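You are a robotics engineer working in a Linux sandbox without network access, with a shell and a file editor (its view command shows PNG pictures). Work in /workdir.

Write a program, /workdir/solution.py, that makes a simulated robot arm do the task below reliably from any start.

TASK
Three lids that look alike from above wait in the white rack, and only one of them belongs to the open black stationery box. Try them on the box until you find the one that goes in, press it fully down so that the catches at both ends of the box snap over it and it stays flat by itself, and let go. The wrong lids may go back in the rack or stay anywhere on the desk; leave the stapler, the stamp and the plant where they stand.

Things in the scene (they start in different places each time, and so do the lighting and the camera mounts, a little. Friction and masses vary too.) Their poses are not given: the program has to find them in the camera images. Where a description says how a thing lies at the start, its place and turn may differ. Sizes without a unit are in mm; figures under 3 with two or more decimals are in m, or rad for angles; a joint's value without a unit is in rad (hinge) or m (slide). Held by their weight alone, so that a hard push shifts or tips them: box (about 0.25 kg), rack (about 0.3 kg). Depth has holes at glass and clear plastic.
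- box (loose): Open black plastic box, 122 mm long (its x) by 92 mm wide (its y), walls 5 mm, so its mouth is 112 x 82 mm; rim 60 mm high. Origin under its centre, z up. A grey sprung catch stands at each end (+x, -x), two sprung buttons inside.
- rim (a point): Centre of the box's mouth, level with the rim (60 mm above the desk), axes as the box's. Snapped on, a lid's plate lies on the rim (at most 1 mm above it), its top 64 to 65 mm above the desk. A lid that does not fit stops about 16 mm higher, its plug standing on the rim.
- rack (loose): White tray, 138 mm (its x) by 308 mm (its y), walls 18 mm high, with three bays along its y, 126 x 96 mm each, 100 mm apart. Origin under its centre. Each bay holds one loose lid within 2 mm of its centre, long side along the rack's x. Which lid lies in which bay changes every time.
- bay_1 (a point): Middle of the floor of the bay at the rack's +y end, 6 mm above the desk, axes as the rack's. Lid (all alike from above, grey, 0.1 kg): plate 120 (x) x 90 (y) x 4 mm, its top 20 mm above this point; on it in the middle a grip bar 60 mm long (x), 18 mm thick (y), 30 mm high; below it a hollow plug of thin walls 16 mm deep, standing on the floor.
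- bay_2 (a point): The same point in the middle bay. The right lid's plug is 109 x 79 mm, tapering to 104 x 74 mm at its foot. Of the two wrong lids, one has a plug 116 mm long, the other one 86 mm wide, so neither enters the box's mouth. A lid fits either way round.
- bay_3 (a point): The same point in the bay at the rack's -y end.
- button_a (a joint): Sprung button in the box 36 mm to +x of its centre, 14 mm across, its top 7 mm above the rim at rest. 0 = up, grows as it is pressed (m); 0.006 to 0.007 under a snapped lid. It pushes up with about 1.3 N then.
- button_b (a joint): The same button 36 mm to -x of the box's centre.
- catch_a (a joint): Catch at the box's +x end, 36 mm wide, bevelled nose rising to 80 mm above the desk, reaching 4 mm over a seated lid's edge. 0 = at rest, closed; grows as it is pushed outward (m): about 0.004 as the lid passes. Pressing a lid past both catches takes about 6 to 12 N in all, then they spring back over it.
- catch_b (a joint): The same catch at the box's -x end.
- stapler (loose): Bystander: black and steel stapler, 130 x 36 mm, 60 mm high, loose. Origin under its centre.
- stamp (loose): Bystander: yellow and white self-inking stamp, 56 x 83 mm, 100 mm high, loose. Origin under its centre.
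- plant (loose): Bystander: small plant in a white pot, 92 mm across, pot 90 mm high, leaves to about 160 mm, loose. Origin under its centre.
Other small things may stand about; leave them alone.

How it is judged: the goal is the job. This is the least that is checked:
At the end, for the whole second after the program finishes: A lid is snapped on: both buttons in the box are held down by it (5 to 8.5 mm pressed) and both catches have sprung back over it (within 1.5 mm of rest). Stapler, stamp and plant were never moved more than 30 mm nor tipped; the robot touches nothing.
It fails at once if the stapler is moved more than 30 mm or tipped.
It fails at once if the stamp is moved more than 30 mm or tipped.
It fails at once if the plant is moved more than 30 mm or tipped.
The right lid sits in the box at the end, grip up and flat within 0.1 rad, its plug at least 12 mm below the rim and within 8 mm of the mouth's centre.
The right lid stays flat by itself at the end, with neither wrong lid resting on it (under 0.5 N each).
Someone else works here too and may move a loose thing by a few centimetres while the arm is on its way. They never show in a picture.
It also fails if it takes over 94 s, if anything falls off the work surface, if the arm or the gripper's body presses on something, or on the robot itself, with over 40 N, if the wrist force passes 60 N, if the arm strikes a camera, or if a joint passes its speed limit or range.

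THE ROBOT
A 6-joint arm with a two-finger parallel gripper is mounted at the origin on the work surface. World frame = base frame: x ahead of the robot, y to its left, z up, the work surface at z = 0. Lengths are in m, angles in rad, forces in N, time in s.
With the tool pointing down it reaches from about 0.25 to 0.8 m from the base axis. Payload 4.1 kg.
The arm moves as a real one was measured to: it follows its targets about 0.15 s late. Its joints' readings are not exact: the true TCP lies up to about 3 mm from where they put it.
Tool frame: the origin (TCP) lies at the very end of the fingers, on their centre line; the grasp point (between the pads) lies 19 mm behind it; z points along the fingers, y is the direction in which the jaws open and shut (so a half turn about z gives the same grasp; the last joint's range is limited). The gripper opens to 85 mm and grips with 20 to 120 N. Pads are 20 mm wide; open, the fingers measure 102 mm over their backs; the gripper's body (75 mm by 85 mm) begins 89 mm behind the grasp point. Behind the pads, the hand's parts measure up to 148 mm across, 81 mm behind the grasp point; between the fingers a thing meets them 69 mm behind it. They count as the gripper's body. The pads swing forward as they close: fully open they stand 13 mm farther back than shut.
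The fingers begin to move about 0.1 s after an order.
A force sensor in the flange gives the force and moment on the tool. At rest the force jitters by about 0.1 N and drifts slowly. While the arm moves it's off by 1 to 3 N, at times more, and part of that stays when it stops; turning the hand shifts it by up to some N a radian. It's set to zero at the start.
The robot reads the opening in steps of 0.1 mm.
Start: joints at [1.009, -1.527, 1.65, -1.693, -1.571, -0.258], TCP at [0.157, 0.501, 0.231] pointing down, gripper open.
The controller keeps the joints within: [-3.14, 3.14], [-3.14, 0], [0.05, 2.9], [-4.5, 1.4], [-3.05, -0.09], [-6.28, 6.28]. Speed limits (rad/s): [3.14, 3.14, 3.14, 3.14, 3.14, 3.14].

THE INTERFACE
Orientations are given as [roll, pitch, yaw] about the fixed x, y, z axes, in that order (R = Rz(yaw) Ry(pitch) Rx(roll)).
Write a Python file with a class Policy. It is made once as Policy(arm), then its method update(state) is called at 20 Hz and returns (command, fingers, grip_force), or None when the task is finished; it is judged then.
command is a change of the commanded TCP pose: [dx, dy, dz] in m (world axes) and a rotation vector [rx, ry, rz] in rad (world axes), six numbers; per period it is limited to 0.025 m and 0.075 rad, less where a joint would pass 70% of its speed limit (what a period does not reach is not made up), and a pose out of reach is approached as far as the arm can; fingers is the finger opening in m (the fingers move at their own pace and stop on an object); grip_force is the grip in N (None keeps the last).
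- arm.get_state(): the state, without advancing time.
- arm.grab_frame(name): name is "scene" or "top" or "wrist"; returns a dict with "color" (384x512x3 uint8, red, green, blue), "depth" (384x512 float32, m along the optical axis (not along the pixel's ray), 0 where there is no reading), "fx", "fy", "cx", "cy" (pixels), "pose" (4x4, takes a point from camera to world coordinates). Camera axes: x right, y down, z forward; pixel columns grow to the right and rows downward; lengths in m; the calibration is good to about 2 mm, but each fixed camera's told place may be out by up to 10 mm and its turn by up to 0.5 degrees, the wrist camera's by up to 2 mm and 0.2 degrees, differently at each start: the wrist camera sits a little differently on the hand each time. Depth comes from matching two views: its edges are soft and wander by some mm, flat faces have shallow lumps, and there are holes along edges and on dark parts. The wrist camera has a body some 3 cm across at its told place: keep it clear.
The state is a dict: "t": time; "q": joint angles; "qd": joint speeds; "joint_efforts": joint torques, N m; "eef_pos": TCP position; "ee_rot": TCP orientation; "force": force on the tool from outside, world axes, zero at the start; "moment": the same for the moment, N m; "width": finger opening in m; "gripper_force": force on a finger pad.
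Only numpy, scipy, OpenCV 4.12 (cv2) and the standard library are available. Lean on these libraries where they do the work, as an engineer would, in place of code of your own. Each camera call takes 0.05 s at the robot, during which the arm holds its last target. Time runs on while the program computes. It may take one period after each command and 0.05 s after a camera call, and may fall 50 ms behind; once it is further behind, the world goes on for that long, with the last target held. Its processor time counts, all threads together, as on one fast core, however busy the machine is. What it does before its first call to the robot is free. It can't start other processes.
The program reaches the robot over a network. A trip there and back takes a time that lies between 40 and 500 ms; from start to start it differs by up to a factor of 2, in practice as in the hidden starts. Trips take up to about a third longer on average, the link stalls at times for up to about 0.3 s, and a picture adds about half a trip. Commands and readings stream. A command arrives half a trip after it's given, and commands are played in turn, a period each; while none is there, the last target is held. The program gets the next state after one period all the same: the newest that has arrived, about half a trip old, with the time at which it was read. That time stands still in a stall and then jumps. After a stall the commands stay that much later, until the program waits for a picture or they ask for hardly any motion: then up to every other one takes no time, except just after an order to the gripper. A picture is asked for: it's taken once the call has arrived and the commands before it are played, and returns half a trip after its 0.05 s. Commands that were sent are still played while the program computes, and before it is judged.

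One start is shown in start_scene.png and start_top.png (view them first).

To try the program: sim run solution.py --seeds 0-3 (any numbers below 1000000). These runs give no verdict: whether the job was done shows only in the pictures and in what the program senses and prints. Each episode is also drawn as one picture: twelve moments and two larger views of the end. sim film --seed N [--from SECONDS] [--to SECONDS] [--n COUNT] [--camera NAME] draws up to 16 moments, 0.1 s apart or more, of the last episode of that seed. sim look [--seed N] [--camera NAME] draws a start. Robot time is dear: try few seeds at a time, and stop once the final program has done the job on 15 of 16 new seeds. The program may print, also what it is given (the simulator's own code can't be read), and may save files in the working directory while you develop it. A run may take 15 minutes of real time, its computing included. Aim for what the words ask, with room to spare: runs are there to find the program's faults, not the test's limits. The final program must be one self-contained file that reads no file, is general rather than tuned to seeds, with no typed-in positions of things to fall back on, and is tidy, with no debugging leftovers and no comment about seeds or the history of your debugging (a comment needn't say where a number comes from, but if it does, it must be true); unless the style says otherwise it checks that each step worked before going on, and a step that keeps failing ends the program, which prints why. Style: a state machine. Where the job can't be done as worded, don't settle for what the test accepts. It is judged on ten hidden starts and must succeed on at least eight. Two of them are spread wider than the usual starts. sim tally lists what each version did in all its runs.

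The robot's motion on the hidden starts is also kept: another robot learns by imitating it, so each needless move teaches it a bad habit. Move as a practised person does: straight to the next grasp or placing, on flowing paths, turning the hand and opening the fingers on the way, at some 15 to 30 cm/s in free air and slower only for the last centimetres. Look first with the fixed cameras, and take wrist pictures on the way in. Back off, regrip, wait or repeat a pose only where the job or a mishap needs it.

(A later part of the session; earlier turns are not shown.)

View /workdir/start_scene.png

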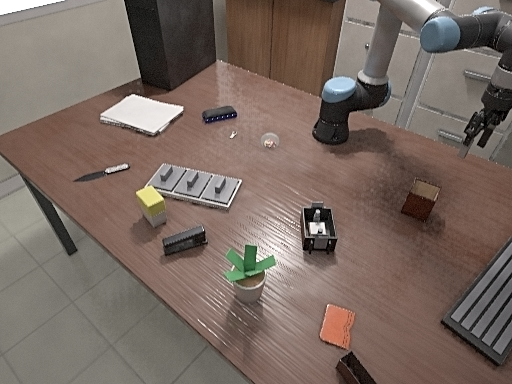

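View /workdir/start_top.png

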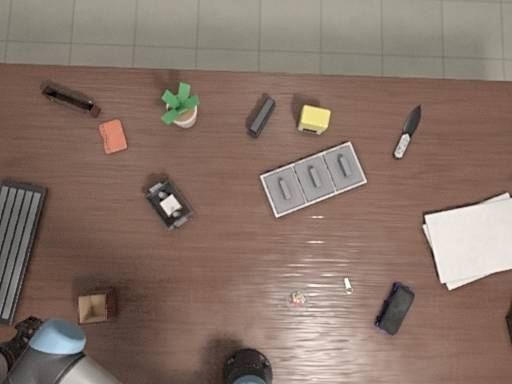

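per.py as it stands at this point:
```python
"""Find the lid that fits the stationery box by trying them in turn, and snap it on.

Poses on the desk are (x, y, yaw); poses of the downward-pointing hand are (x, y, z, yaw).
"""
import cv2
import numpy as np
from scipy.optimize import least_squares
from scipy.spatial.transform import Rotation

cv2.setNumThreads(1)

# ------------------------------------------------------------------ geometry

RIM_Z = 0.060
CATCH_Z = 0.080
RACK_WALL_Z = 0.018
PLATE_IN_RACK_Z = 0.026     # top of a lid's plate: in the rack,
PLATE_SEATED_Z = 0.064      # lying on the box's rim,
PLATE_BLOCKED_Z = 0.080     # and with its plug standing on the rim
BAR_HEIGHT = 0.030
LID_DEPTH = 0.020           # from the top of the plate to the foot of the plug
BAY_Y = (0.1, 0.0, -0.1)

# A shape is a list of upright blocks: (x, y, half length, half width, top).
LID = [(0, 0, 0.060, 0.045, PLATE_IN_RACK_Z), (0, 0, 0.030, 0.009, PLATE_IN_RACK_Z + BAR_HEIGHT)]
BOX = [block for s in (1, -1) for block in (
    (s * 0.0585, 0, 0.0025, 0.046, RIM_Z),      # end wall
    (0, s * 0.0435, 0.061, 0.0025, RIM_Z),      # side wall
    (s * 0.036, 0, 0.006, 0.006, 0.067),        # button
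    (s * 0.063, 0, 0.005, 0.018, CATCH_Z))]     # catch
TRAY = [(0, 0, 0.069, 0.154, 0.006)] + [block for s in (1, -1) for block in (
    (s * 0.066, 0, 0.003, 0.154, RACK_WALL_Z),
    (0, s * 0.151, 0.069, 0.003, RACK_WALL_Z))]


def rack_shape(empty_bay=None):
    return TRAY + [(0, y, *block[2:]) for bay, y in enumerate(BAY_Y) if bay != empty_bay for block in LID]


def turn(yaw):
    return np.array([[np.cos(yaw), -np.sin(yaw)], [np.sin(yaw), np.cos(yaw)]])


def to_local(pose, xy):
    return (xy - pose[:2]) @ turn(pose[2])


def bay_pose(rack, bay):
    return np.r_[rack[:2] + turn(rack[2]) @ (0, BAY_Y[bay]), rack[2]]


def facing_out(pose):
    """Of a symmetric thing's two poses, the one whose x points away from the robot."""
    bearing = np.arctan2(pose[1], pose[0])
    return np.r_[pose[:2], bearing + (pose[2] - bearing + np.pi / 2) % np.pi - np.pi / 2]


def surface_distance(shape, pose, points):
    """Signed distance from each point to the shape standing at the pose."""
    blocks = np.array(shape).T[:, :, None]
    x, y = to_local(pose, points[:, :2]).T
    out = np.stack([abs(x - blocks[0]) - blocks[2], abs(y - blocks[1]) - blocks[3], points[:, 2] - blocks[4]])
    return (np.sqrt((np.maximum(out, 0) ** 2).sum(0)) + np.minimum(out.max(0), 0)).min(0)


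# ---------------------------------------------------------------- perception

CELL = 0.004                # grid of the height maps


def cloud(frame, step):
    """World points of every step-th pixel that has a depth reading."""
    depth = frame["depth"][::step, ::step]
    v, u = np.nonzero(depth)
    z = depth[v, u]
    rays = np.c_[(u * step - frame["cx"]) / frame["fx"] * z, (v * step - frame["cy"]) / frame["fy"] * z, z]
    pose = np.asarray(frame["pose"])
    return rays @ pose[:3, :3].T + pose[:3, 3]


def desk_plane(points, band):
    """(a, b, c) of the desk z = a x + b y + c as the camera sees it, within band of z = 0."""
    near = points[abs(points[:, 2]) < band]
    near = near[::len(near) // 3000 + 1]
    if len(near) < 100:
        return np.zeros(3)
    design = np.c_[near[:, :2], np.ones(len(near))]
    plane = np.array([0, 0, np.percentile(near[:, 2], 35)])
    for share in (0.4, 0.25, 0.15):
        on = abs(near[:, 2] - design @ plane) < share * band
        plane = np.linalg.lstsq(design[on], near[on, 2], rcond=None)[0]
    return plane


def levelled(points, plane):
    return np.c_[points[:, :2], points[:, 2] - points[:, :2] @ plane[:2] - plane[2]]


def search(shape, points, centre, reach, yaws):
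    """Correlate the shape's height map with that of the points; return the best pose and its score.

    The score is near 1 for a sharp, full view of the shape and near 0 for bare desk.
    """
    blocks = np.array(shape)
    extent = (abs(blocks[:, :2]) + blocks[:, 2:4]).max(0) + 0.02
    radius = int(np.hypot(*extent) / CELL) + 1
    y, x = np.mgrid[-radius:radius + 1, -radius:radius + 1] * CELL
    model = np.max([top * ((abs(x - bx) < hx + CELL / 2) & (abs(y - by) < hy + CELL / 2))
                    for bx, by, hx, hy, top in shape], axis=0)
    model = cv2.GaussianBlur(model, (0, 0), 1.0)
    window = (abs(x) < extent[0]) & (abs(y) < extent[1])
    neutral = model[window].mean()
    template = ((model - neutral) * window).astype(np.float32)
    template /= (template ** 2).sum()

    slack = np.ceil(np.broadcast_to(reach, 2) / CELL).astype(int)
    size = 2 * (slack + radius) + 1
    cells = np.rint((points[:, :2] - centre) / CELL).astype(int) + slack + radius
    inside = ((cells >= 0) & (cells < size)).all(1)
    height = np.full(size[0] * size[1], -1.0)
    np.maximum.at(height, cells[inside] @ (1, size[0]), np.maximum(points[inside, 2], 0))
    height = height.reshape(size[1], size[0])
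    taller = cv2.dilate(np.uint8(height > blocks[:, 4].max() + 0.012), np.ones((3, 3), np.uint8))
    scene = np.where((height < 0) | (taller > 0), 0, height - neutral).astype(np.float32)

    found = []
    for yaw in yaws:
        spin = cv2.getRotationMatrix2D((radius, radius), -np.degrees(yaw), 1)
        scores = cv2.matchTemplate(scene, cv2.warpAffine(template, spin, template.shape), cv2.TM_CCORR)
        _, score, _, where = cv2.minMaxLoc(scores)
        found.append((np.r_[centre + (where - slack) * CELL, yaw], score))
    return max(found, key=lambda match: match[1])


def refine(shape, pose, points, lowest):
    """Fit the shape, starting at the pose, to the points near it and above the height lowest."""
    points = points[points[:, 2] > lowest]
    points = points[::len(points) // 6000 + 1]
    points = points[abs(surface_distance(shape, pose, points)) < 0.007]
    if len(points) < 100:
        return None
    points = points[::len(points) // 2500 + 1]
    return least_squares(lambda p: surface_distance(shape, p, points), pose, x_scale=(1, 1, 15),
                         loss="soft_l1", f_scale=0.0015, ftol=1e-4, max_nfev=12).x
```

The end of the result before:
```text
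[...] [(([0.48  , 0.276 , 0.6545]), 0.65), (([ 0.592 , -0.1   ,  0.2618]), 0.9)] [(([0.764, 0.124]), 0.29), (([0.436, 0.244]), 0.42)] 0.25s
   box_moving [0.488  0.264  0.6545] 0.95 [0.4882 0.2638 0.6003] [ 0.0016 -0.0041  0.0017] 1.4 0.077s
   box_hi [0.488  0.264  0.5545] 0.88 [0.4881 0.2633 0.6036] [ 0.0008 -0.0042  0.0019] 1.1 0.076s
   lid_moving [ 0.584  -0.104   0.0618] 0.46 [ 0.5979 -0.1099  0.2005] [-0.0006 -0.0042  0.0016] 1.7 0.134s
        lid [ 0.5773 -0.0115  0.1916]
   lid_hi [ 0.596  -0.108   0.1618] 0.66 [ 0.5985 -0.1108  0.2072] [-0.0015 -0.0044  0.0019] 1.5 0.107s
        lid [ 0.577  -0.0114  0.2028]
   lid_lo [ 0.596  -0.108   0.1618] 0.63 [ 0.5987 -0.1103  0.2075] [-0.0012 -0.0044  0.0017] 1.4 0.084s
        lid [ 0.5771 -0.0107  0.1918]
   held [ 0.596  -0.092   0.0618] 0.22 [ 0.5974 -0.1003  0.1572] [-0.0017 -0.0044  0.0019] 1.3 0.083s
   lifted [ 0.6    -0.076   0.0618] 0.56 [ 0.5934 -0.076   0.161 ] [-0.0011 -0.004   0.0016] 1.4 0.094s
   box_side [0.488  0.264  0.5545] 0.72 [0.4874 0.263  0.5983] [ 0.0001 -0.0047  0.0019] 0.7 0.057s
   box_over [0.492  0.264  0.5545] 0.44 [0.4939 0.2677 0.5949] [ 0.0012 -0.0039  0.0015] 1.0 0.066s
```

```bash
cd /workdir; python3 - <<'E'
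s=open("per.py").read()
a=s.index("def search("); b=s.index("def refine(")
s=s[:a]+'''def relief(height, seen):
    """A height map less its local mean, and zero where nothing was seen."""
    def blur(image):
        return cv2.GaussianBlur(image.astype(np.float32), (0, 0), 3)
    return np.float32((height - blur(height * seen) / (blur(seen) + 1e-6)) * seen)


def search(shape, points, centre, reach, yaws):
    """Correlate the shape's relief with that of the points; return the best pose and its score.

    The score is near 1 for a sharp, full view of the shape and near 0 for bare desk.
    """
    blocks = np.array(shape)
    radius = int((np.hypot(*(abs(blocks[:, :2]) + blocks[:, 2:4]).T).max() + 0.02) / CELL)
    y, x = np.mgrid[-radius:radius + 1, -radius:radius + 1] * CELL
    model = np.max([top * ((abs(x - bx) < hx + CELL / 2) & (abs(y - by) < hy + CELL / 2))
                    for bx, by, hx, hy, top in shape], axis=0)
    template = relief(cv2.GaussianBlur(model, (0, 0), 1), np.ones_like(model))
    template /= (template * model).sum()

    slack = np.ceil(np.broadcast_to(reach, 2) / CELL).astype(int)
    size = 2 * (slack + radius) + 1
    cells = np.rint((points[:, :2] - centre) / CELL).astype(int) + slack + radius
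    inside = ((cells >= 0) & (cells < size)).all(1)
    height = np.full(size[0] * size[1], -1.0)
    np.maximum.at(height, cells[inside] @ (1, size[0]), np.maximum(points[inside, 2], 0))
    height = height.reshape(size[1], size[0])
    taller = cv2.dilate(np.uint8(height > blocks[:, 4].max() + 0.012), np.ones((3, 3), np.uint8))
    scene = relief(height, (height >= 0) & (taller == 0))

    found = []
    for yaw in yaws:
        spin = cv2.getRotationMatrix2D((radius, radius), -np.degrees(yaw), 1)
        scores = cv2.matchTemplate(scene, cv2.warpAffine(template, spin, template.shape), cv2.TM_CCORR)
        _, score, _, where = cv2.minMaxLoc(scores)
        found.append((np.r_[centre + (where - slack) * CELL, yaw], score))
    return max(found, key=lambda match: match[1])


'''+s[b:]
open("per.py","w").write(s)
E
OMP_NUM_THREADS=1 python3 t1.py | sed 's/array//g' | grep -v "held\|  lid \["
```

```text
[(([ 0.5   , -0.204 , -0.3927]), 0.32), (([ 0.556 ,  0.252 , -0.2618]), 0.26)] [(([0.22 , 0.456]), 0.11), (([ 0.436, -0.196]), 0.13)] 0.32s
[(([ 0.488 , -0.192 , -0.3927]), 0.16), (([ 0.54  ,  0.26  , -0.2618]), 0.18)] [(([ 0.768, -0.028]), 0.09), (([ 0.5  , -0.152]), 0.09)] 0.27s
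[(([0.48  , 0.276 , 0.5236]), 0.3), (([ 0.592 , -0.1   ,  0.2618]), 0.27)] [(([0.292, 0.444]), 0.08), (([0.516, 0.28 ]), 0.11)] 0.28s
[(([0.492 , 0.264 , 0.5236]), 0.2), (([ 0.604 , -0.112 ,  0.2618]), 0.14)] [(([0.304, 0.46 ]), 0.1), (([0.512, 0.22 ]), 0.09)] 0.25s
[(([0.504 , 0.208 , 0.2618]), 0.31), (([ 0.604 , -0.216 ,  0.1309]), 0.26)] [(([0.3  , 0.448]), 0.08), (([0.532, 0.24 ]), 0.12)] 0.32s
[(([0.508 , 0.216 , 0.2618]), 0.21), (([ 0.608 , -0.208 ,  0.1309]), 0.15)] [(([0.304, 0.456]), 0.11), (([0.484, 0.316]), 0.08)] 0.27s
[(([ 0.564 , -0.296 , -0.3927]), 0.32), (([0.584 , 0.172 , 0.1309]), 0.27)] [(([0.224, 0.452]), 0.09), (([ 0.632, -0.172]), 0.11)] 0.25s
[(([ 0.556 , -0.288 , -0.3927]), 0.15), (([0.572 , 0.172 , 0.1309]), 0.19)] [(([0.3  , 0.456]), 0.11), (([ 0.74 , -0.136]), 0.09)] 0.19s
[(([0.476, 0.156, 0.   ]), 0.33), (([ 0.64 , -0.216,  0.   ]), 0.26)] [(([0.296, 0.464]), 0.09), (([0.516, 0.14 ]), 0.13)] 0.19s
[(([0.484 , 0.152 , 0.1309]), 0.19), (([ 0.644, -0.216,  0.   ]), 0.13)] [(([0.304, 0.452]), 0.1), (([0.544, 0.128]), 0.09)] 0.18s
[(([ 0.576, -0.168,  0.   ]), 0.31), (([0.416 , 0.216 , 0.1309]), 0.26)] [(([0.276, 0.444]), 0.08), (([ 0.596, -0.124]), 0.14)] 0.20s
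[(([ 0.584, -0.168,  0.   ]), 0.16), (([0.42  , 0.216 , 0.1309]), 0.18)] [(([0.292, 0.456]), 0.11), (([ 0.64, -0.14]), 0.11)] 0.20s
[(([ 0.44  , -0.152 , -0.2618]), 0.29), (([ 0.556 ,  0.28  , -0.2618]), 0.26)] [(([0.292, 0.448]), 0.07), (([ 0.428, -0.2  ]), 0.11)] 0.21s
[(([ 0.456 , -0.144 , -0.1309]), 0.15), (([ 0.568 ,  0.288 , -0.2618]), 0.22)] [(([0.308, 0.44 ]), 0.1), (([ 0.408, -0.152]), 0.1)] 0.18s
[(([0.44, 0.28, 0.  ]), 0.33), (([ 0.584 , -0.12  ,  0.3927]), 0.28)] [(([0.292, 0.46 ]), 0.09), (([0.472, 0.3  ]), 0.12)] 0.20s
[(([0.436, 0.284, 0.   ]), 0.25), (([ 0.576 , -0.112 ,  0.3927]), 0.18)] [(([0.288, 0.464]), 0.1), (([0.484, 0.324]), 0.1)] 0.18s
[(([ 0.5   , -0.204 , -0.3927]), 0.31), (([ 0.556 ,  0.252 , -0.2618]), 0.27)] [(([0.22 , 0.452]), 0.11), (([ 0.536, -0.196]), 0.13)] 0.19s
   box_moving [ 0.492  -0.2    -0.3927] 0.4 [ 0.4935 -0.2009 -0.3613] [-0.0014 -0.0063  0.0009] 1.5 0.051s
   box_hi [ 0.492  -0.2    -0.3927] 0.45 [ 0.4934 -0.2007 -0.3644] [-0.0025 -0.0056  0.0009] 0.8 0.050s
   lid_moving [ 0.54    0.248  -0.1618] 0.12 [ 0.5437  0.2507 -0.2096] [-0.0008 -0.0055  0.0013] -0.5 0.065s
   lid_hi [ 0.548   0.248  -0.2618] 0.22 [ 0.545   0.251  -0.2132] [ 0.0001 -0.0055  0.0016] 0.2 0.080s
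   lid_lo [ 0.548   0.252  -0.2618] 0.2 [ 0.545   0.2511 -0.2165] [ 0.0002 -0.0057  0.0013] 0.0 0.066s
   lifted [ 0.544   0.252  -0.1618] 0.16 [ 0.5449  0.2513 -0.2149] [ 0.0001 -0.0057  0.0015] 0.1 0.064s
   box_side [ 0.492  -0.2    -0.3927] 0.37 [ 0.4938 -0.2006 -0.3667] [-0.0017 -0.006   0.0011] 1.4 0.039s
   box_over [ 0.496  -0.216  -0.3927] 0.13 [ 0.4984 -0.2161 -0.309 ] [-0.0024 -0.0058  0.0007] 0.7 0.039s
[(([ 0.564 , -0.296 , -0.3927]), 0.32), (([0.584 , 0.172 , 0.1309]), 0.27)] [(([0.22 , 0.464]), 0.09), (([ 0.636, -0.172]), 0.12)] 0.18s
   box_moving [ 0.56   -0.292  -0.3927] 0.33 [ 0.5605 -0.2923 -0.3769] [-0.0022 -0.0017  0.0018] 1.1 0.046s
   box_hi [ 0.56   -0.292  -0.3927] 0.45 [ 0.5602 -0.2928 -0.382 ] [-0.0017 -0.0014  0.0019] 1.4 0.048s
   lid_moving [0.572  0.172  0.1309] 0.12 [0.5744 0.1737 0.1067] [-0.0007 -0.0017  0.0015] 0.8 0.071s
   lid_hi [0.576  0.172  0.1309] 0.23 [0.5757 0.1741 0.1019] [-0.0004 -0.0019  0.0016] 1.1 0.081s
   lid_lo [0.576  0.172  0.1309] 0.21 [0.5758 0.1735 0.1049] [-0.0005 -0.0016  0.0016] 1.0 0.074s
   lifted [0.576  0.172  0.1309] 0.16 [0.5759 0.1741 0.1004] [-0.0005 -0.0018  0.0016] 1.0 0.064s
   box_side [ 0.56   -0.292  -0.3927] 0.4 [ 0.5609 -0.2926 -0.3767] [-0.0008 -0.0015  0.0016] 1.5 0.043s
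   box_over [ 0.56   -0.308  -0.3927] 0.13 [ 0.5659 -0.3044 -0.3863] [-0.0014 -0.0012  0.0018] 1.3 0.048s
[(([0.48  , 0.276 , 0.6545]), 0.29), (([ 0.592 , -0.1   ,  0.2618]), 0.27)] [(([0.292, 0.444]), 0.09), (([0.52, 0.28]), 0.11)] 0.19s
   box_moving [0.488  0.264  0.6545] 0.45 [0.4882 0.2638 0.6003] [ 0.0016 -0.0041  0.0017] 1.4 0.060s
   box_hi [0.488  0.264  0.6545] 0.46 [0.4881 0.2633 0.6075] [ 0.0008 -0.0042  0.0019] 1.1 0.063s
   lid_moving [ 0.596  -0.108   0.1618] 0.15 [ 0.598  -0.1101  0.2011] [-0.0006 -0.0042  0.0016] 1.7 0.071s
   lid_hi [ 0.596  -0.108   0.1618] 0.23 [ 0.5985 -0.1108  0.2072] [-0.0015 -0.0044  0.0019] 1.5 0.087s
   lid_lo [ 0.596  -0.108   0.1618] 0.22 [ 0.5987 -0.1103  0.2075] [-0.0012 -0.0044  0.0017] 1.4 0.072s
   lifted [ 0.596  -0.108   0.1618] 0.16 [ 0.5985 -0.1105  0.2044] [-0.0011 -0.004   0.0016] 1.4 0.070s
   box_side [0.488  0.264  0.5545] 0.27 [0.4874 0.263  0.5983] [ 0.0001 -0.0047  0.0019] 0.7 0.048s
   box_over [0.492  0.264  0.5545] 0.16 [0.4939 0.2677 0.5949] [ 0.0012 -0.0039  0.0015] 1.0 0.059s
```

```bash
cd /workdir; python3 - <<'E'
s=open("per.py").read()
s=s.replace('import cv2\n','from collections import Counter\nfrom enum import Enum, auto\n\nimport cv2\n',1)
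s=s.replace('''its score.

    The score is near 1 for a sharp, full view of the shape and near 0 for bare desk.
    """''','its score."""')
a=s.index("def facing_out"); b=s.index("def surface_distance")
s=s[:a]+'''def facing(pose, heading):
    """Of a symmetric thing's two poses, the one whose yaw is nearer to the heading."""
    return np.r_[pose[:2], heading + (pose[2] - heading + np.pi / 2) % np.pi - np.pi / 2]


def transformed(matrix, points):
    return points @ matrix[:3, :3].T + matrix[:3, 3]


'''+s[b:]
a=s.index("def cloud"); b=s.index("def desk_plane")
s=s[:a]+'''def cloud(frame, step=1, mask=True):
    """World points of every step-th pixel of the mask that has a depth reading."""
    depth = (frame["depth"] * mask)[::step, ::step]
    v, u = np.nonzero(depth)
    z = depth[v, u]
    points = np.c_[(u * step - frame["cx"]) / frame["fx"] * z, (v * step - frame["cy"]) / frame["fy"] * z, z]
    return transformed(frame["pose"], points)


'''+s[b:]
s+='''

class WristView:
    """One wrist picture, split into what stands on the desk and what moves with the hand."""

    def __init__(self, frame, mount, holding):
        """mount takes camera to tool coordinates; holding tells whether a lid is in the hand."""
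        depth = frame["depth"]
        u = (np.arange(depth.shape[1]) - frame["cx"]) / frame["fx"]
        v = (np.arange(depth.shape[0]) - frame["cy"]) / frame["fy"]
        below_tcp = depth * (mount[2, 0] * u + mount[2, 1] * v[:, None] + mount[2, 2]) + mount[2, 3]
        hand = (depth > 0) & (below_tcp < (0.03 if holding else 0.005))
        fringe = cv2.dilate(np.uint8(hand), np.ones((9, 9), np.uint8))
        points = cloud(frame, 2, fringe == 0)
        self.plane = desk_plane(points, 0.012)
        self.points = levelled(points, self.plane)
        self.hand_points = transformed(mount @ np.linalg.inv(frame["pose"]), cloud(frame, 2, hand))

    def desk_z(self, pose):
        return self.plane @ (pose[0], pose[1], 1)

    def locate(self, shape, guess, lowest, min_score):
        """Pose of the shape within some centimetres of the guess, or None if it is not clearly there."""
        pose, score = search(shape, self.points, guess[:2], 0.075, guess[2] + np.linspace(-0.4, 0.4, 9))
        pose = refine(shape, pose, self.points, lowest) if score > min_score else None
        if pose is None:
            return None
        raised = self.points[self.points[:, 2] > lowest][::5]
        distance = abs(surface_distance(shape, pose, raised))
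        return pose if np.mean(distance[distance < 0.015] < 0.004) > 0.75 else None

    def box(self, guess):
        return self.locate(BOX, guess, lowest=0.04, min_score=0.2)

    def rack(self, guess, empty_bay):
        return self.locate(rack_shape(empty_bay), guess, lowest=0.01, min_score=0.08)

    def lid(self, guess):
        return refine(LID, guess, self.points, (RACK_WALL_Z + PLATE_IN_RACK_Z) / 2)

    def held_lid(self):
        """Centre of the held plate's top from the TCP (along the bar, to its left, up), or None."""
        x, y, z = self.hand_points.T
        beside_fingers = ((abs(x) > 0.035) | (abs(y) > 0.03)) & (z > -0.003)
        if beside_fingers.sum() < 1000:
            return None
        level = np.median(z[beside_fingers])
        plate = abs(z - level) < 0.003
        front = np.percentile(x[plate], 99)
        sides = np.percentile(y[plate], (2, 98))
        return np.array([front - LID[0][2], -sides.mean(), -level])

    def catch_in_place(self, box):
        """Whether the far catch, all that shows of the box past a lid held over it, is where expected."""
        x, y = to_local(box, self.points[:, :2]).T
        nose = (abs(self.points[:, 2] - CATCH_Z) < 0.012) & (abs(x - 0.06) < 0.04) & (abs(y) < 0.06)
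        return nose.sum() > 20 and abs(np.median(x[nose]) - 0.064) < 0.006 and abs(np.median(y[nose])) < 0.006

    def plate_height(self, box):
        """Height of the highest corner of the lid that lies on the box; infinite if there is none."""
        x, y = to_local(box, self.points[:, :2]).T
        corners = [self.points[(abs(x - cx) < 0.009) & (abs(y - cy) < 0.009), 2]
                   for cx in (-0.045, 0.045) for cy in (-0.031, 0.031)]
        return max((np.median(z) for z in corners if len(z) > 10), default=np.inf)


# -------------------------------------------------------------------- motion

PERIOD = 0.05
FREE_SPEED = 0.28
TURN_SPEED = 1.0
ACCELERATION = 0.7
STRAIGHT_LIFT = 0.03        # rise that frees lid or fingers before the hand moves sideways


def speed_profile(distance, speed, min_time=0.0):
    """Each period's share of a smooth move from rest to rest."""
    ramp = min(speed / ACCELERATION, np.sqrt(distance / ACCELERATION))
    run = max(distance / speed, ramp, min_time, PERIOD)
    shares = np.convolve(np.ones(int(np.ceil(run / PERIOD))), np.hanning(max(round(ramp / PERIOD), 3) + 2)[1:-1])
    return shares / shares.sum()


class Motion:
    """The hand's commanded pose, moved by smooth strokes that add up where they overlap."""

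    def __init__(self, pose):
        self.pose = pose
        self.steps = np.zeros((0, 4))

    @property
    def goal(self):
        return self.pose + self.steps.sum(0)

    @property
    def periods_left(self):
        return len(self.steps)

    @property
    def way_left(self):
        return np.linalg.norm(self.steps[:, :2].sum(0))

    def add(self, change, shares, delay=0):
        """Queue a stroke that starts after delay periods; return the period in which it ends."""
        end = delay + len(shares)
        self.steps = np.pad(self.steps, ((0, max(end - len(self.steps), 0)), (0, 0)))
        self.steps[delay:end] += np.outer(shares, change)
        return end

    def to_height(self, z, speed=FREE_SPEED, delay=0):
        change = z - self.goal[2]
        return self.add((0, 0, change, 0), speed_profile(abs(change), speed), delay)

    def to_place(self, place, delay=0, min_time=0.0):
        dx, dy, dyaw = place - self.goal[[0, 1, 3]]
        shares = speed_profile(np.hypot(dx, dy), FREE_SPEED, max(abs(dyaw) / TURN_SPEED, min_time))
        return self.add((dx, dy, 0, dyaw), shares, delay)

    def travel(self, place, z):
        """Arc up, or glide down, to the height z while moving over the place."""
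        rise = z - self.goal[2]
        if rise > STRAIGHT_LIFT:
            self.to_height(z)
            self.to_place(place, delay=int(np.argmax(np.cumsum(self.steps[:, 2]) >= STRAIGHT_LIFT)))
        else:
            end = self.to_place(place)
            self.add((0, 0, rise, 0), speed_profile(abs(rise), FREE_SPEED, 0.75 * end * PERIOD))

    def land(self, place, z, clear_z, speed):
        """Steer to a corrected place and sink to z, passing clear_z only once over that place."""
        self.to_place(place, min_time=0.2)
        start = self.goal[2]
        shares = speed_profile(abs(start - z), speed)
        above = int(np.sum(start - np.cumsum(shares) * (start - z) > clear_z))
        self.add((0, 0, z - start, 0), shares, max(self.periods_left - above - 1, 0))

    def stop(self):
        self.steps = self.steps[:0]

    def advance(self):
        step = self.steps[:1].sum(0)
        self.steps = self.steps[1:]
        self.pose = self.pose + step
        return step


# ------------------------------------------------------------- state machine

OPEN_WIDTH = 0.05
HELD_WIDTH = (0.008, 0.022)     # opening with the grip bar between the pads
GRIP_FORCE = 90.0
FINGER_GAP = 0.008              # from the fingertips down to the plate
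CARRY_Z = 0.145
HOP_Z = 0.095                   # height of the empty hand between bays
OVERVIEW_Z = 0.2
TOUCH_FORCE = 4.0
BLOCKED_FORCE = 13.0
SEATED_FORCE = 22.0
BUMP_FORCE = 15.0
MAX_RETRIES = 3
MAX_TRIALS = 2 * len(BAY_Y)


class State(Enum):
    SURVEY = auto()         # find box and rack with the fixed cameras
    REACH = auto()          # bring the open fingers around the next lid's bar
    GRASP = auto()
    CARRY = auto()          # bring the lid just above the box
    TRY = auto()            # lower it until its plug enters or stands on the rim
    PUT_BACK = auto()       # return a wrong lid to its bay
    PRESS = auto()          # push the right lid past the catches
    RELEASE = auto()        # let go, withdraw and see that it stays down
    FIND_RACK = auto()      # after a mishap: look again from higher up
    FIND_BOX = auto()
    REGRIP = auto()         # after a mishap: take hold of the lid on the box again
    DONE = auto()


class GiveUp(Exception):
    """A step keeps failing."""


class Policy:
    """Each state is a method of its name that yields once per period and returns the next state."""

    def __init__(self, arm):
        self.arm = arm
        self.reading = arm.get_state()
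        self.motion = Motion(np.r_[self.reading["eef_pos"], self.reading["ee_rot"][2]])
        self.fingers = OPEN_WIDTH
        self.mount = None           # wrist camera in the tool frame
        self.obstacles = None       # points of everything that stands on the desk
        self.box = self.rack = None
        self.desk_z = 0.0           # the desk's height in the arm's readings, where it last looked
        self.bays = []              # in the order of trying
        self.trials = 0
        self.held = None            # the held plate's centre from the TCP, see WristView.held_lid
        self.force_zero = 0.0
        self.retries = Counter()
        self.machine = self.run()

    def update(self, state):
        self.reading = state
        try:
            next(self.machine)
        except StopIteration:
            return None
        dx, dy, dz, dyaw = self.motion.advance()
        return [dx, dy, dz, 0.0, 0.0, dyaw], self.fingers, GRIP_FORCE

    def run(self):
        state = State.SURVEY
        try:
            while state is not State.DONE:
                state = yield from getattr(self, state.name.lower())()
        except GiveUp as reason:
            print(f"Gave up in {state.name}: {reason}")

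    # ---- states

    def survey(self):
        tool = np.eye(4)
        tool[:3, :3] = Rotation.from_euler("xyz", self.reading["ee_rot"]).as_matrix()
        tool[:3, 3] = self.reading["eef_pos"]
        self.mount = np.linalg.inv(tool) @ self.arm.grab_frame("wrist")["pose"]
        within_reach = dict(centre=np.array([0.5, 0.0]), reach=(0.3, 0.6), yaws=np.arange(24) * np.pi / 24)
        for camera in ("top", "scene"):
            points = cloud(self.arm.grab_frame(camera))
            points = levelled(points, desk_plane(points, 0.03))
            box, box_score = search(BOX, points, **within_reach)
            off_box = np.linalg.norm(points[:, :2] - box[:2], axis=1) > 0.09
            rack, rack_score = search(rack_shape(), points[off_box], **within_reach)
            if box_score > 0.14 and rack_score > 0.12:
                self.rack = facing(rack, np.arctan2(rack[1], rack[0]))
                self.box = facing(box, self.rack[2])
                self.obstacles = points[(points[:, 2] > 0.03) & (points[:, 2] < OVERVIEW_Z)]
                self.bays = sorted(range(len(BAY_Y)),
                                   key=lambda bay: np.linalg.norm((bay_pose(self.rack, bay) - box)[:2]))
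                return State.REACH
            yield
        return self.retry(State.SURVEY, "the fixed cameras do not show both box and rack")

    def reach(self):
        view = yield from self.approach_bay(HOP_Z if self.motion.pose[2] < CARRY_Z else CARRY_Z)
        lid = view.lid(bay_pose(self.rack, self.bay)) if view else None
        if lid is None:
            return self.retry(State.FIND_RACK, "the lid is not where it was expected")
        bar_top = self.desk_z + PLATE_IN_RACK_Z + BAR_HEIGHT
        self.motion.land(lid, self.desk_z + PLATE_IN_RACK_Z + FINGER_GAP, bar_top + 0.015, 0.15)
        if not (yield from self.finish_guarded()):
            return self.retry(State.FIND_RACK, "the fingers bumped into something")
        return State.GRASP

    def grasp(self):
        yield from self.wait_for(lambda: self.lag < 0.012)
        if not (yield from self.close_fingers()):
            yield from self.open_fingers()
            return self.retry(State.FIND_RACK, "the fingers missed the grip bar")
        return State.CARRY

    def carry(self):
        self.travel(self.box, CARRY_Z)
        while self.motion.way_left > 0.095:     # any closer and the lid hides the box
            yield
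        if not self.look_at_box():
            return self.retry(State.FIND_BOX, "the box is not where it was expected")
        return State.TRY

    def try_lid(self):
        hover = self.hand_z(CATCH_Z + LID_DEPTH + 0.008)
        self.motion.land(self.hand_place(self.box), hover, hover + 0.004, 0.12)
        yield from self.finish()
        if not self.look().catch_in_place(self.box):
            return self.retry(State.FIND_BOX, "the box is not under the lid")
        blocked = self.hand_z(PLATE_BLOCKED_Z)
        self.motion.to_height(blocked + 0.001, 0.06)
        if (yield from self.finish_guarded()) and not (yield from self.push(BLOCKED_FORCE, blocked - 0.003)):
            return State.PRESS
        if self.z > blocked + 0.004:
            return self.retry(State.FIND_BOX, "the lid stopped above the rim")
        return State.PUT_BACK

    def put_back(self):
        if not (yield from self.approach_bay(CARRY_Z)):
            return self.retry(State.FIND_RACK, "the rack is not where it was expected")
        floor = self.hand_z(PLATE_IN_RACK_Z)
        self.motion.land(self.hand_place(bay_pose(self.rack, self.bay)), floor + 0.012,
                         floor + LID_DEPTH + BAR_HEIGHT + 0.005, 0.18)
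        self.motion.to_height(floor + 0.0005, 0.04, delay=self.motion.periods_left - 4)
        if (yield from self.finish_guarded()):
            yield from self.push(TOUCH_FORCE, floor - 0.004)
        if self.z > floor + 0.005:
            return self.retry(State.FIND_RACK, "the lid does not go back into its bay")
        yield from self.open_fingers()
        self.trials += 1
        if self.trials == MAX_TRIALS:
            raise GiveUp("no lid goes into the box")
        return State.REACH

    def press(self):
        seated = self.hand_z(PLATE_SEATED_Z)
        yield from self.push(SEATED_FORCE, seated + 0.003, lead=0.0022)
        if not (yield from self.push(SEATED_FORCE, seated - 0.007)):
            return self.retry(State.FIND_BOX, "the lid met no rim")
        return State.RELEASE

    def release(self):
        yield from self.open_fingers()
        self.motion.to_height(CARRY_Z)
        yield from self.finish()
        if self.look().plate_height(self.box) > PLATE_SEATED_Z + 0.003:
            return self.retry(State.REGRIP, "the lid does not stay down")
        print(f"Lid snapped on at trial {self.trials + 1}.")
        return State.DONE

    def find_rack(self):
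        self.motion.to_height(OVERVIEW_Z)
        yield from self.finish()
        if not self.look_at_rack():
            return self.retry(State.FIND_RACK, "the rack cannot be found")
        return State.REACH if self.held is None else State.PUT_BACK

    def find_box(self):
        beside = np.r_[self.box[:2] + turn(self.box[2]) @ (0, 0.125), self.box[2]]
        self.travel(beside, OVERVIEW_Z)
        yield from self.finish()
        if not self.look_at_box():
            return self.retry(State.FIND_BOX, "the box cannot be found")
        return State.TRY

    def regrip(self):
        self.motion.to_height(self.desk_z + PLATE_BLOCKED_Z, 0.1)
        if not ((yield from self.finish_guarded()) and (yield from self.close_fingers())):
            raise GiveUp("the lid on the box cannot be gripped again")
        return State.PRESS

    # ---- steps shared by the states

    @property
    def bay(self):
        return self.bays[self.trials % len(self.bays)]

    @property
    def z(self):
        return self.reading["eef_pos"][2]

    @property
    def lag(self):
        """How far the hand is above its commanded height."""
        return self.z - self.motion.pose[2]

    @property
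    def push_force(self):
        return self.reading["force"][2] - self.force_zero

    def hand_place(self, place):
        """Where the hand goes to centre the held lid on the place."""
        return np.r_[place[:2] - turn(place[2]) @ self.held[:2], place[2]]

    def hand_z(self, plate_z):
        """The hand's height with the held plate's top at plate_z above the desk."""
        return self.desk_z + plate_z - self.held[2]

    def retry(self, state, reason):
        self.retries[reason] += 1
        if self.retries[reason] > MAX_RETRIES:
            raise GiveUp(reason)
        print(f"Trying again: {reason}.")
        return state

    def look(self):
        view = WristView(self.arm.grab_frame("wrist"), self.mount, self.held is not None)
        if self.held is not None:
            self.held = view.held_lid()
            if self.held is None:
                raise GiveUp("the lid is no longer in the hand")
        return view

    def look_at_box(self):
        """Update the box's pose from a wrist picture; return the view, or None if it was not found."""
        view = self.look()
        box = view.box(self.box)
        if box is None:
            return None
        self.box, self.desk_z = box, view.desk_z(box)
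        return view

    def look_at_rack(self):
        """Update the rack's pose from a wrist picture; return the view, or None if it was not found."""
        view = self.look()
        rack = view.rack(self.rack, None if self.held is None else self.bay)
        if rack is None:
            return None
        self.rack, self.desk_z = rack, view.desk_z(bay_pose(rack, self.bay))
        return view

    def travel(self, place, z):
        """Set off for the place at the height z, or higher where something tall stands in the way."""
        start = self.motion.goal[:2]
        way = place[:2] - start
        offsets = self.obstacles[:, :2] - start
        along = np.clip(offsets @ way / (way @ way + 1e-9), 0, 1)
        heights = np.sort(self.obstacles[np.linalg.norm(offsets - np.outer(along, way), axis=1) < 0.085, 2])
        tallest = heights[-10] if len(heights) >= 10 else 0.0       # a few points may be stray
        hanging = 0.0 if self.held is None else LID_DEPTH - self.held[2]
        self.motion.travel(place, max(z, tallest + hanging + 0.025))

    def approach_bay(self, z):
        self.travel(bay_pose(self.rack, self.bay), z)
        while self.motion.way_left > 0.025:
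            yield
        return self.look_at_rack()

    def finish(self):
        while self.motion.periods_left:
            yield

    def finish_guarded(self):
        """Play out a descent; stop and return False if the hand bumps into something."""
        self.force_zero = self.reading["force"][2]
        while self.motion.periods_left:
            if self.push_force > BUMP_FORCE:
                self.motion.stop()
                self.motion.add((0, 0, np.clip(self.lag, 0, 0.02), 0), [1.0])
                yield
                return False
            yield
        return True

    def push(self, force, lowest, lead=0.0013):
        """Sink until the force is met (True) or the hand is at the height lowest (False).

        The command never leads the measured height by much, which bounds the force however late it is read.
        """
        deadline = self.reading["t"] + 8.0
        while self.push_force < force:
            if self.z < lowest:
                return False
            if self.reading["t"] > deadline:
                raise GiveUp("the hand neither sinks nor meets a firm stop")
            room = lead + max(self.push_force, 0) * 2.5e-5 - self.lag
            self.motion.add((0, 0, -np.clip(room, 0, 0.0006), 0), [1.0])
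            yield
        return True

    def wait_for(self, condition, timeout=2.0):
        deadline = self.reading["t"] + timeout
        while not condition() and self.reading["t"] < deadline:
            yield
        return condition()

    def close_fingers(self):
        """Grip, and return whether a bar is between the pads."""
        self.fingers = 0.0
        yield from self.wait_for(lambda: self.reading["gripper_force"] > GRIP_FORCE / 2
                                 and self.reading["width"] < HELD_WIDTH[1])
        if HELD_WIDTH[0] < self.reading["width"] < HELD_WIDTH[1]:
            self.held = np.array([0, 0, -FINGER_GAP])
        return self.held is not None

    def open_fingers(self):
        self.fingers, self.held = OPEN_WIDTH, None
        if not (yield from self.wait_for(lambda: self.reading["width"] > HELD_WIDTH[1])):
            raise GiveUp("the fingers do not open")
'''
s=s.replace("State.TRY\n","State.TRY_LID\n").replace("TRY = auto()            #","TRY_LID = auto()        #")
open("solution.py","w").write(s)
E
cat > hook.py <<'E'

import pickle
np.set_printoptions(precision=4,suppress=True)
_P=Policy; _search=search; EV=[]
def search(*a,**k):
    r=_search(*a,**k); EV.append("   search %s %.2f"%r); return r
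for _n in ("box","rack","lid","held_lid","catch_in_place","plate_height"):
    def _w(f,n):
        def g(s,*a):
            r=f(s,*a); EV.append("   %s %s"%(n,r)); return r
        return g
    setattr(WristView,_n,_w(getattr(WristView,_n),_n))
class _A:
    def __init__(s,arm,p): s.a=arm; s.p=p
    def get_state(s): return s.a.get_state()
    def grab_frame(s,n):
        f=s.a.grab_frame(n); p=s.p
        p.F.append(dict(f,tag=p.tag,box=p.box,rack=p.rack,held=p.held,bay=p.bay if p.bays else None,mount=p.mount,t=p.reading["t"])); return f
class Policy(_P):
    def __init__(s,arm):
        s.F=[];s.L=[];s.tag=""
        for st in State:
            n=st.name.lower()
            if n!="done": setattr(s,n,s.wrap(getattr(s,n),n))
        super().__init__(_A(arm,s))
    def wrap(s,f,n):
        def g():
            s.tag=n; EV.append("\n%.2f %s"%(s.reading["t"],n)); return (yield from f())
        return g
    def update(s,st):
        r=super().update(st)
        s.L.append((st,s.motion.pose.copy(),s.tag,s.push_force,None if s.held is None else s.hand_z(0)))
        while EV: print(EV.pop(0),end="")
        if r is None:
            k="%08d"%(int(s.F[1]["color"].sum())%10**8); print("\nkey",k)
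            pickle.dump((s.L,s.F),open("data/r_%s.pkl"%k,"wb"))
        return r
E
cat solution.py hook.py > dev.py; sim run dev.py --seeds 0-3
```

```text
seed 0: ran (22.52 s)
  peaks (forces smoothed over 0.04 s; joint_speed as a share of its limit): {'wrist_N': 22.98, 'joint_speed': 0.19}
  printed:
    
    0.00 survey   search [ 0.564  -0.296   2.7489] 0.32   search [0.584  0.172  0.1309] 0.27
    0.00 reach   search [0.576  0.172  0.1309] 0.33   rack [0.5765 0.1732 0.1002]   lid [0.5867 0.0725 0.1181]
    3.58 grasp
    4.04 carry   held_lid [-0.0009  0.     -0.0089]   search [ 0.56   -0.292  -0.3927] 0.41   box [ 0.5609 -0.2928 -0.3762]
    5.48 try_lid   held_lid [-0.0008  0.     -0.0089]   catch_in_place True
    7.70 put_back   held_lid [-0.0008  0.0001 -0.0089]   search [0.5765 0.1692 0.1002] 0.15   rack [0.5754 0.1725 0.105 ]
    11.20 reach   search [0.5754 0.1725 0.105 ] 0.25   rack [0.5764 0.1738 0.0995]   lid [0.5756 0.1741 0.1011]
    12.68 grasp
    13.18 carry   held_lid [-0.0006  0.0002 -0.0087]   search [ 0.5609 -0.2928 -0.3762] 0.42   box [ 0.5624 -0.2933 -0.3765]
    14.97 try_lid   held_lid [-0.0006  0.0001 -0.0087]   catch_in_place True
    17.58 press
    20.13 releaseLid snapped on at trial 2.
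       plate_height 0.06475940904789089
    key 76423643
seed 1: ran (13.02 s)
  peaks (forces smoothed over 0.04 s; joint_speed as a share of its limit): {'wrist_N': 26.75, 'joint_speed': 0.21}
  printed:
    
    0.00 survey   search [0.48   0.276  0.5236] 0.30   search [ 0.592  -0.1     0.2618] 0.27
    0.00 reach   search [ 0.596  -0.108   0.1618] 0.21   rack [ 0.5986 -0.1099  0.2077]   lid [ 0.5774 -0.0115  0.1967]
    3.80 grasp
    4.35 carry   held_lid [-0.0008  0.0018 -0.009 ]   search [0.488  0.264  0.5236] 0.32   box [0.4877 0.2633 0.5962]
    5.55 try_lid   held_lid [-0.0008  0.0018 -0.009 ]   catch_in_place True
    8.28 press
    10.62 releaseLid snapped on at trial 1.
       plate_height 0.06495433913903723
    key 72738262
seed 2: ran (22.36 s)
  peaks (forces smoothed over 0.04 s; joint_speed as a share of its limit): {'wrist_N': 28.29, 'joint_speed': 0.21}
  printed:
    
    0.00 survey   search [ 0.5    -0.204   2.7489] 0.32   search [0.556  0.252  2.8798] 0.26
    0.00 reach   search [ 0.544   0.248  -0.1618] 0.30   rack [ 0.5452  0.2505 -0.2122]   lid [ 0.5239  0.1518 -0.2254]
    3.35 grasp
    3.80 carry   held_lid [-0.0016  0.     -0.0092]   search [ 0.496  -0.2    -0.3927] 0.42   box [ 0.494  -0.2006 -0.3657]
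    5.20 try_lid   held_lid [-0.0016  0.0001 -0.0093]   catch_in_place True
    7.39 put_back   held_lid [-0.0016  0.0002 -0.0092]   search [ 0.5452  0.2465 -0.2122] 0.15   rack [ 0.5444  0.249  -0.2204]
    10.97 reach   search [ 0.5444  0.249  -0.2204] 0.25   rack [ 0.545   0.2504 -0.2119]   lid [ 0.5454  0.2507 -0.2172]
    12.47 grasp
    12.93 carry   held_lid [-0.0007  0.     -0.0084]   search [ 0.494  -0.2006 -0.3657] 0.43   box [ 0.4955 -0.2013 -0.3606]
    14.68 try_lid   held_lid [-0.0007  0.0001 -0.0084]   catch_in_place True
    17.28 press
    19.93 releaseLid snapped on at trial 2.
       plate_height 0.06469670592638999
    key 71439320
seed 3: ran (13.44 s)
  peaks (forces smoothed over 0.04 s; joint_speed as a share of its limit): {'wrist_N': 26.89, 'joint_speed': 0.22}
  printed:
    
    0.00 survey   search [0.504  0.208  0.2618] 0.31   search [ 0.604  -0.216   0.1309] 0.26
    0.00 reach   search [ 0.608  -0.208   0.1309] 0.23   rack [ 0.6067 -0.2097  0.1112]   lid [ 0.5952 -0.1112  0.1103]
    4.15 grasp
    4.69 carry   held_lid [-0.0007  0.0004 -0.009 ]   search [0.504  0.216  0.2618] 0.28   box [0.5031 0.2171 0.3057]
    5.99 try_lid   held_lid [-0.0001  0.0005 -0.009 ]   catch_in_place True
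    8.68 press
    10.98 releaseLid snapped on at trial 1.
       plate_height 0.06457141929133692
    key 69277748
seed 0 drawn, picture: /workdir/pics/film_15_0.png
seed 1 drawn, picture: /workdir/pics/film_15_1.png
seed 2 drawn, picture: /workdir/pics/film_15_2.png
seed 3 drawn, picture: /workdir/pics/film_15_3.png
4 run
```

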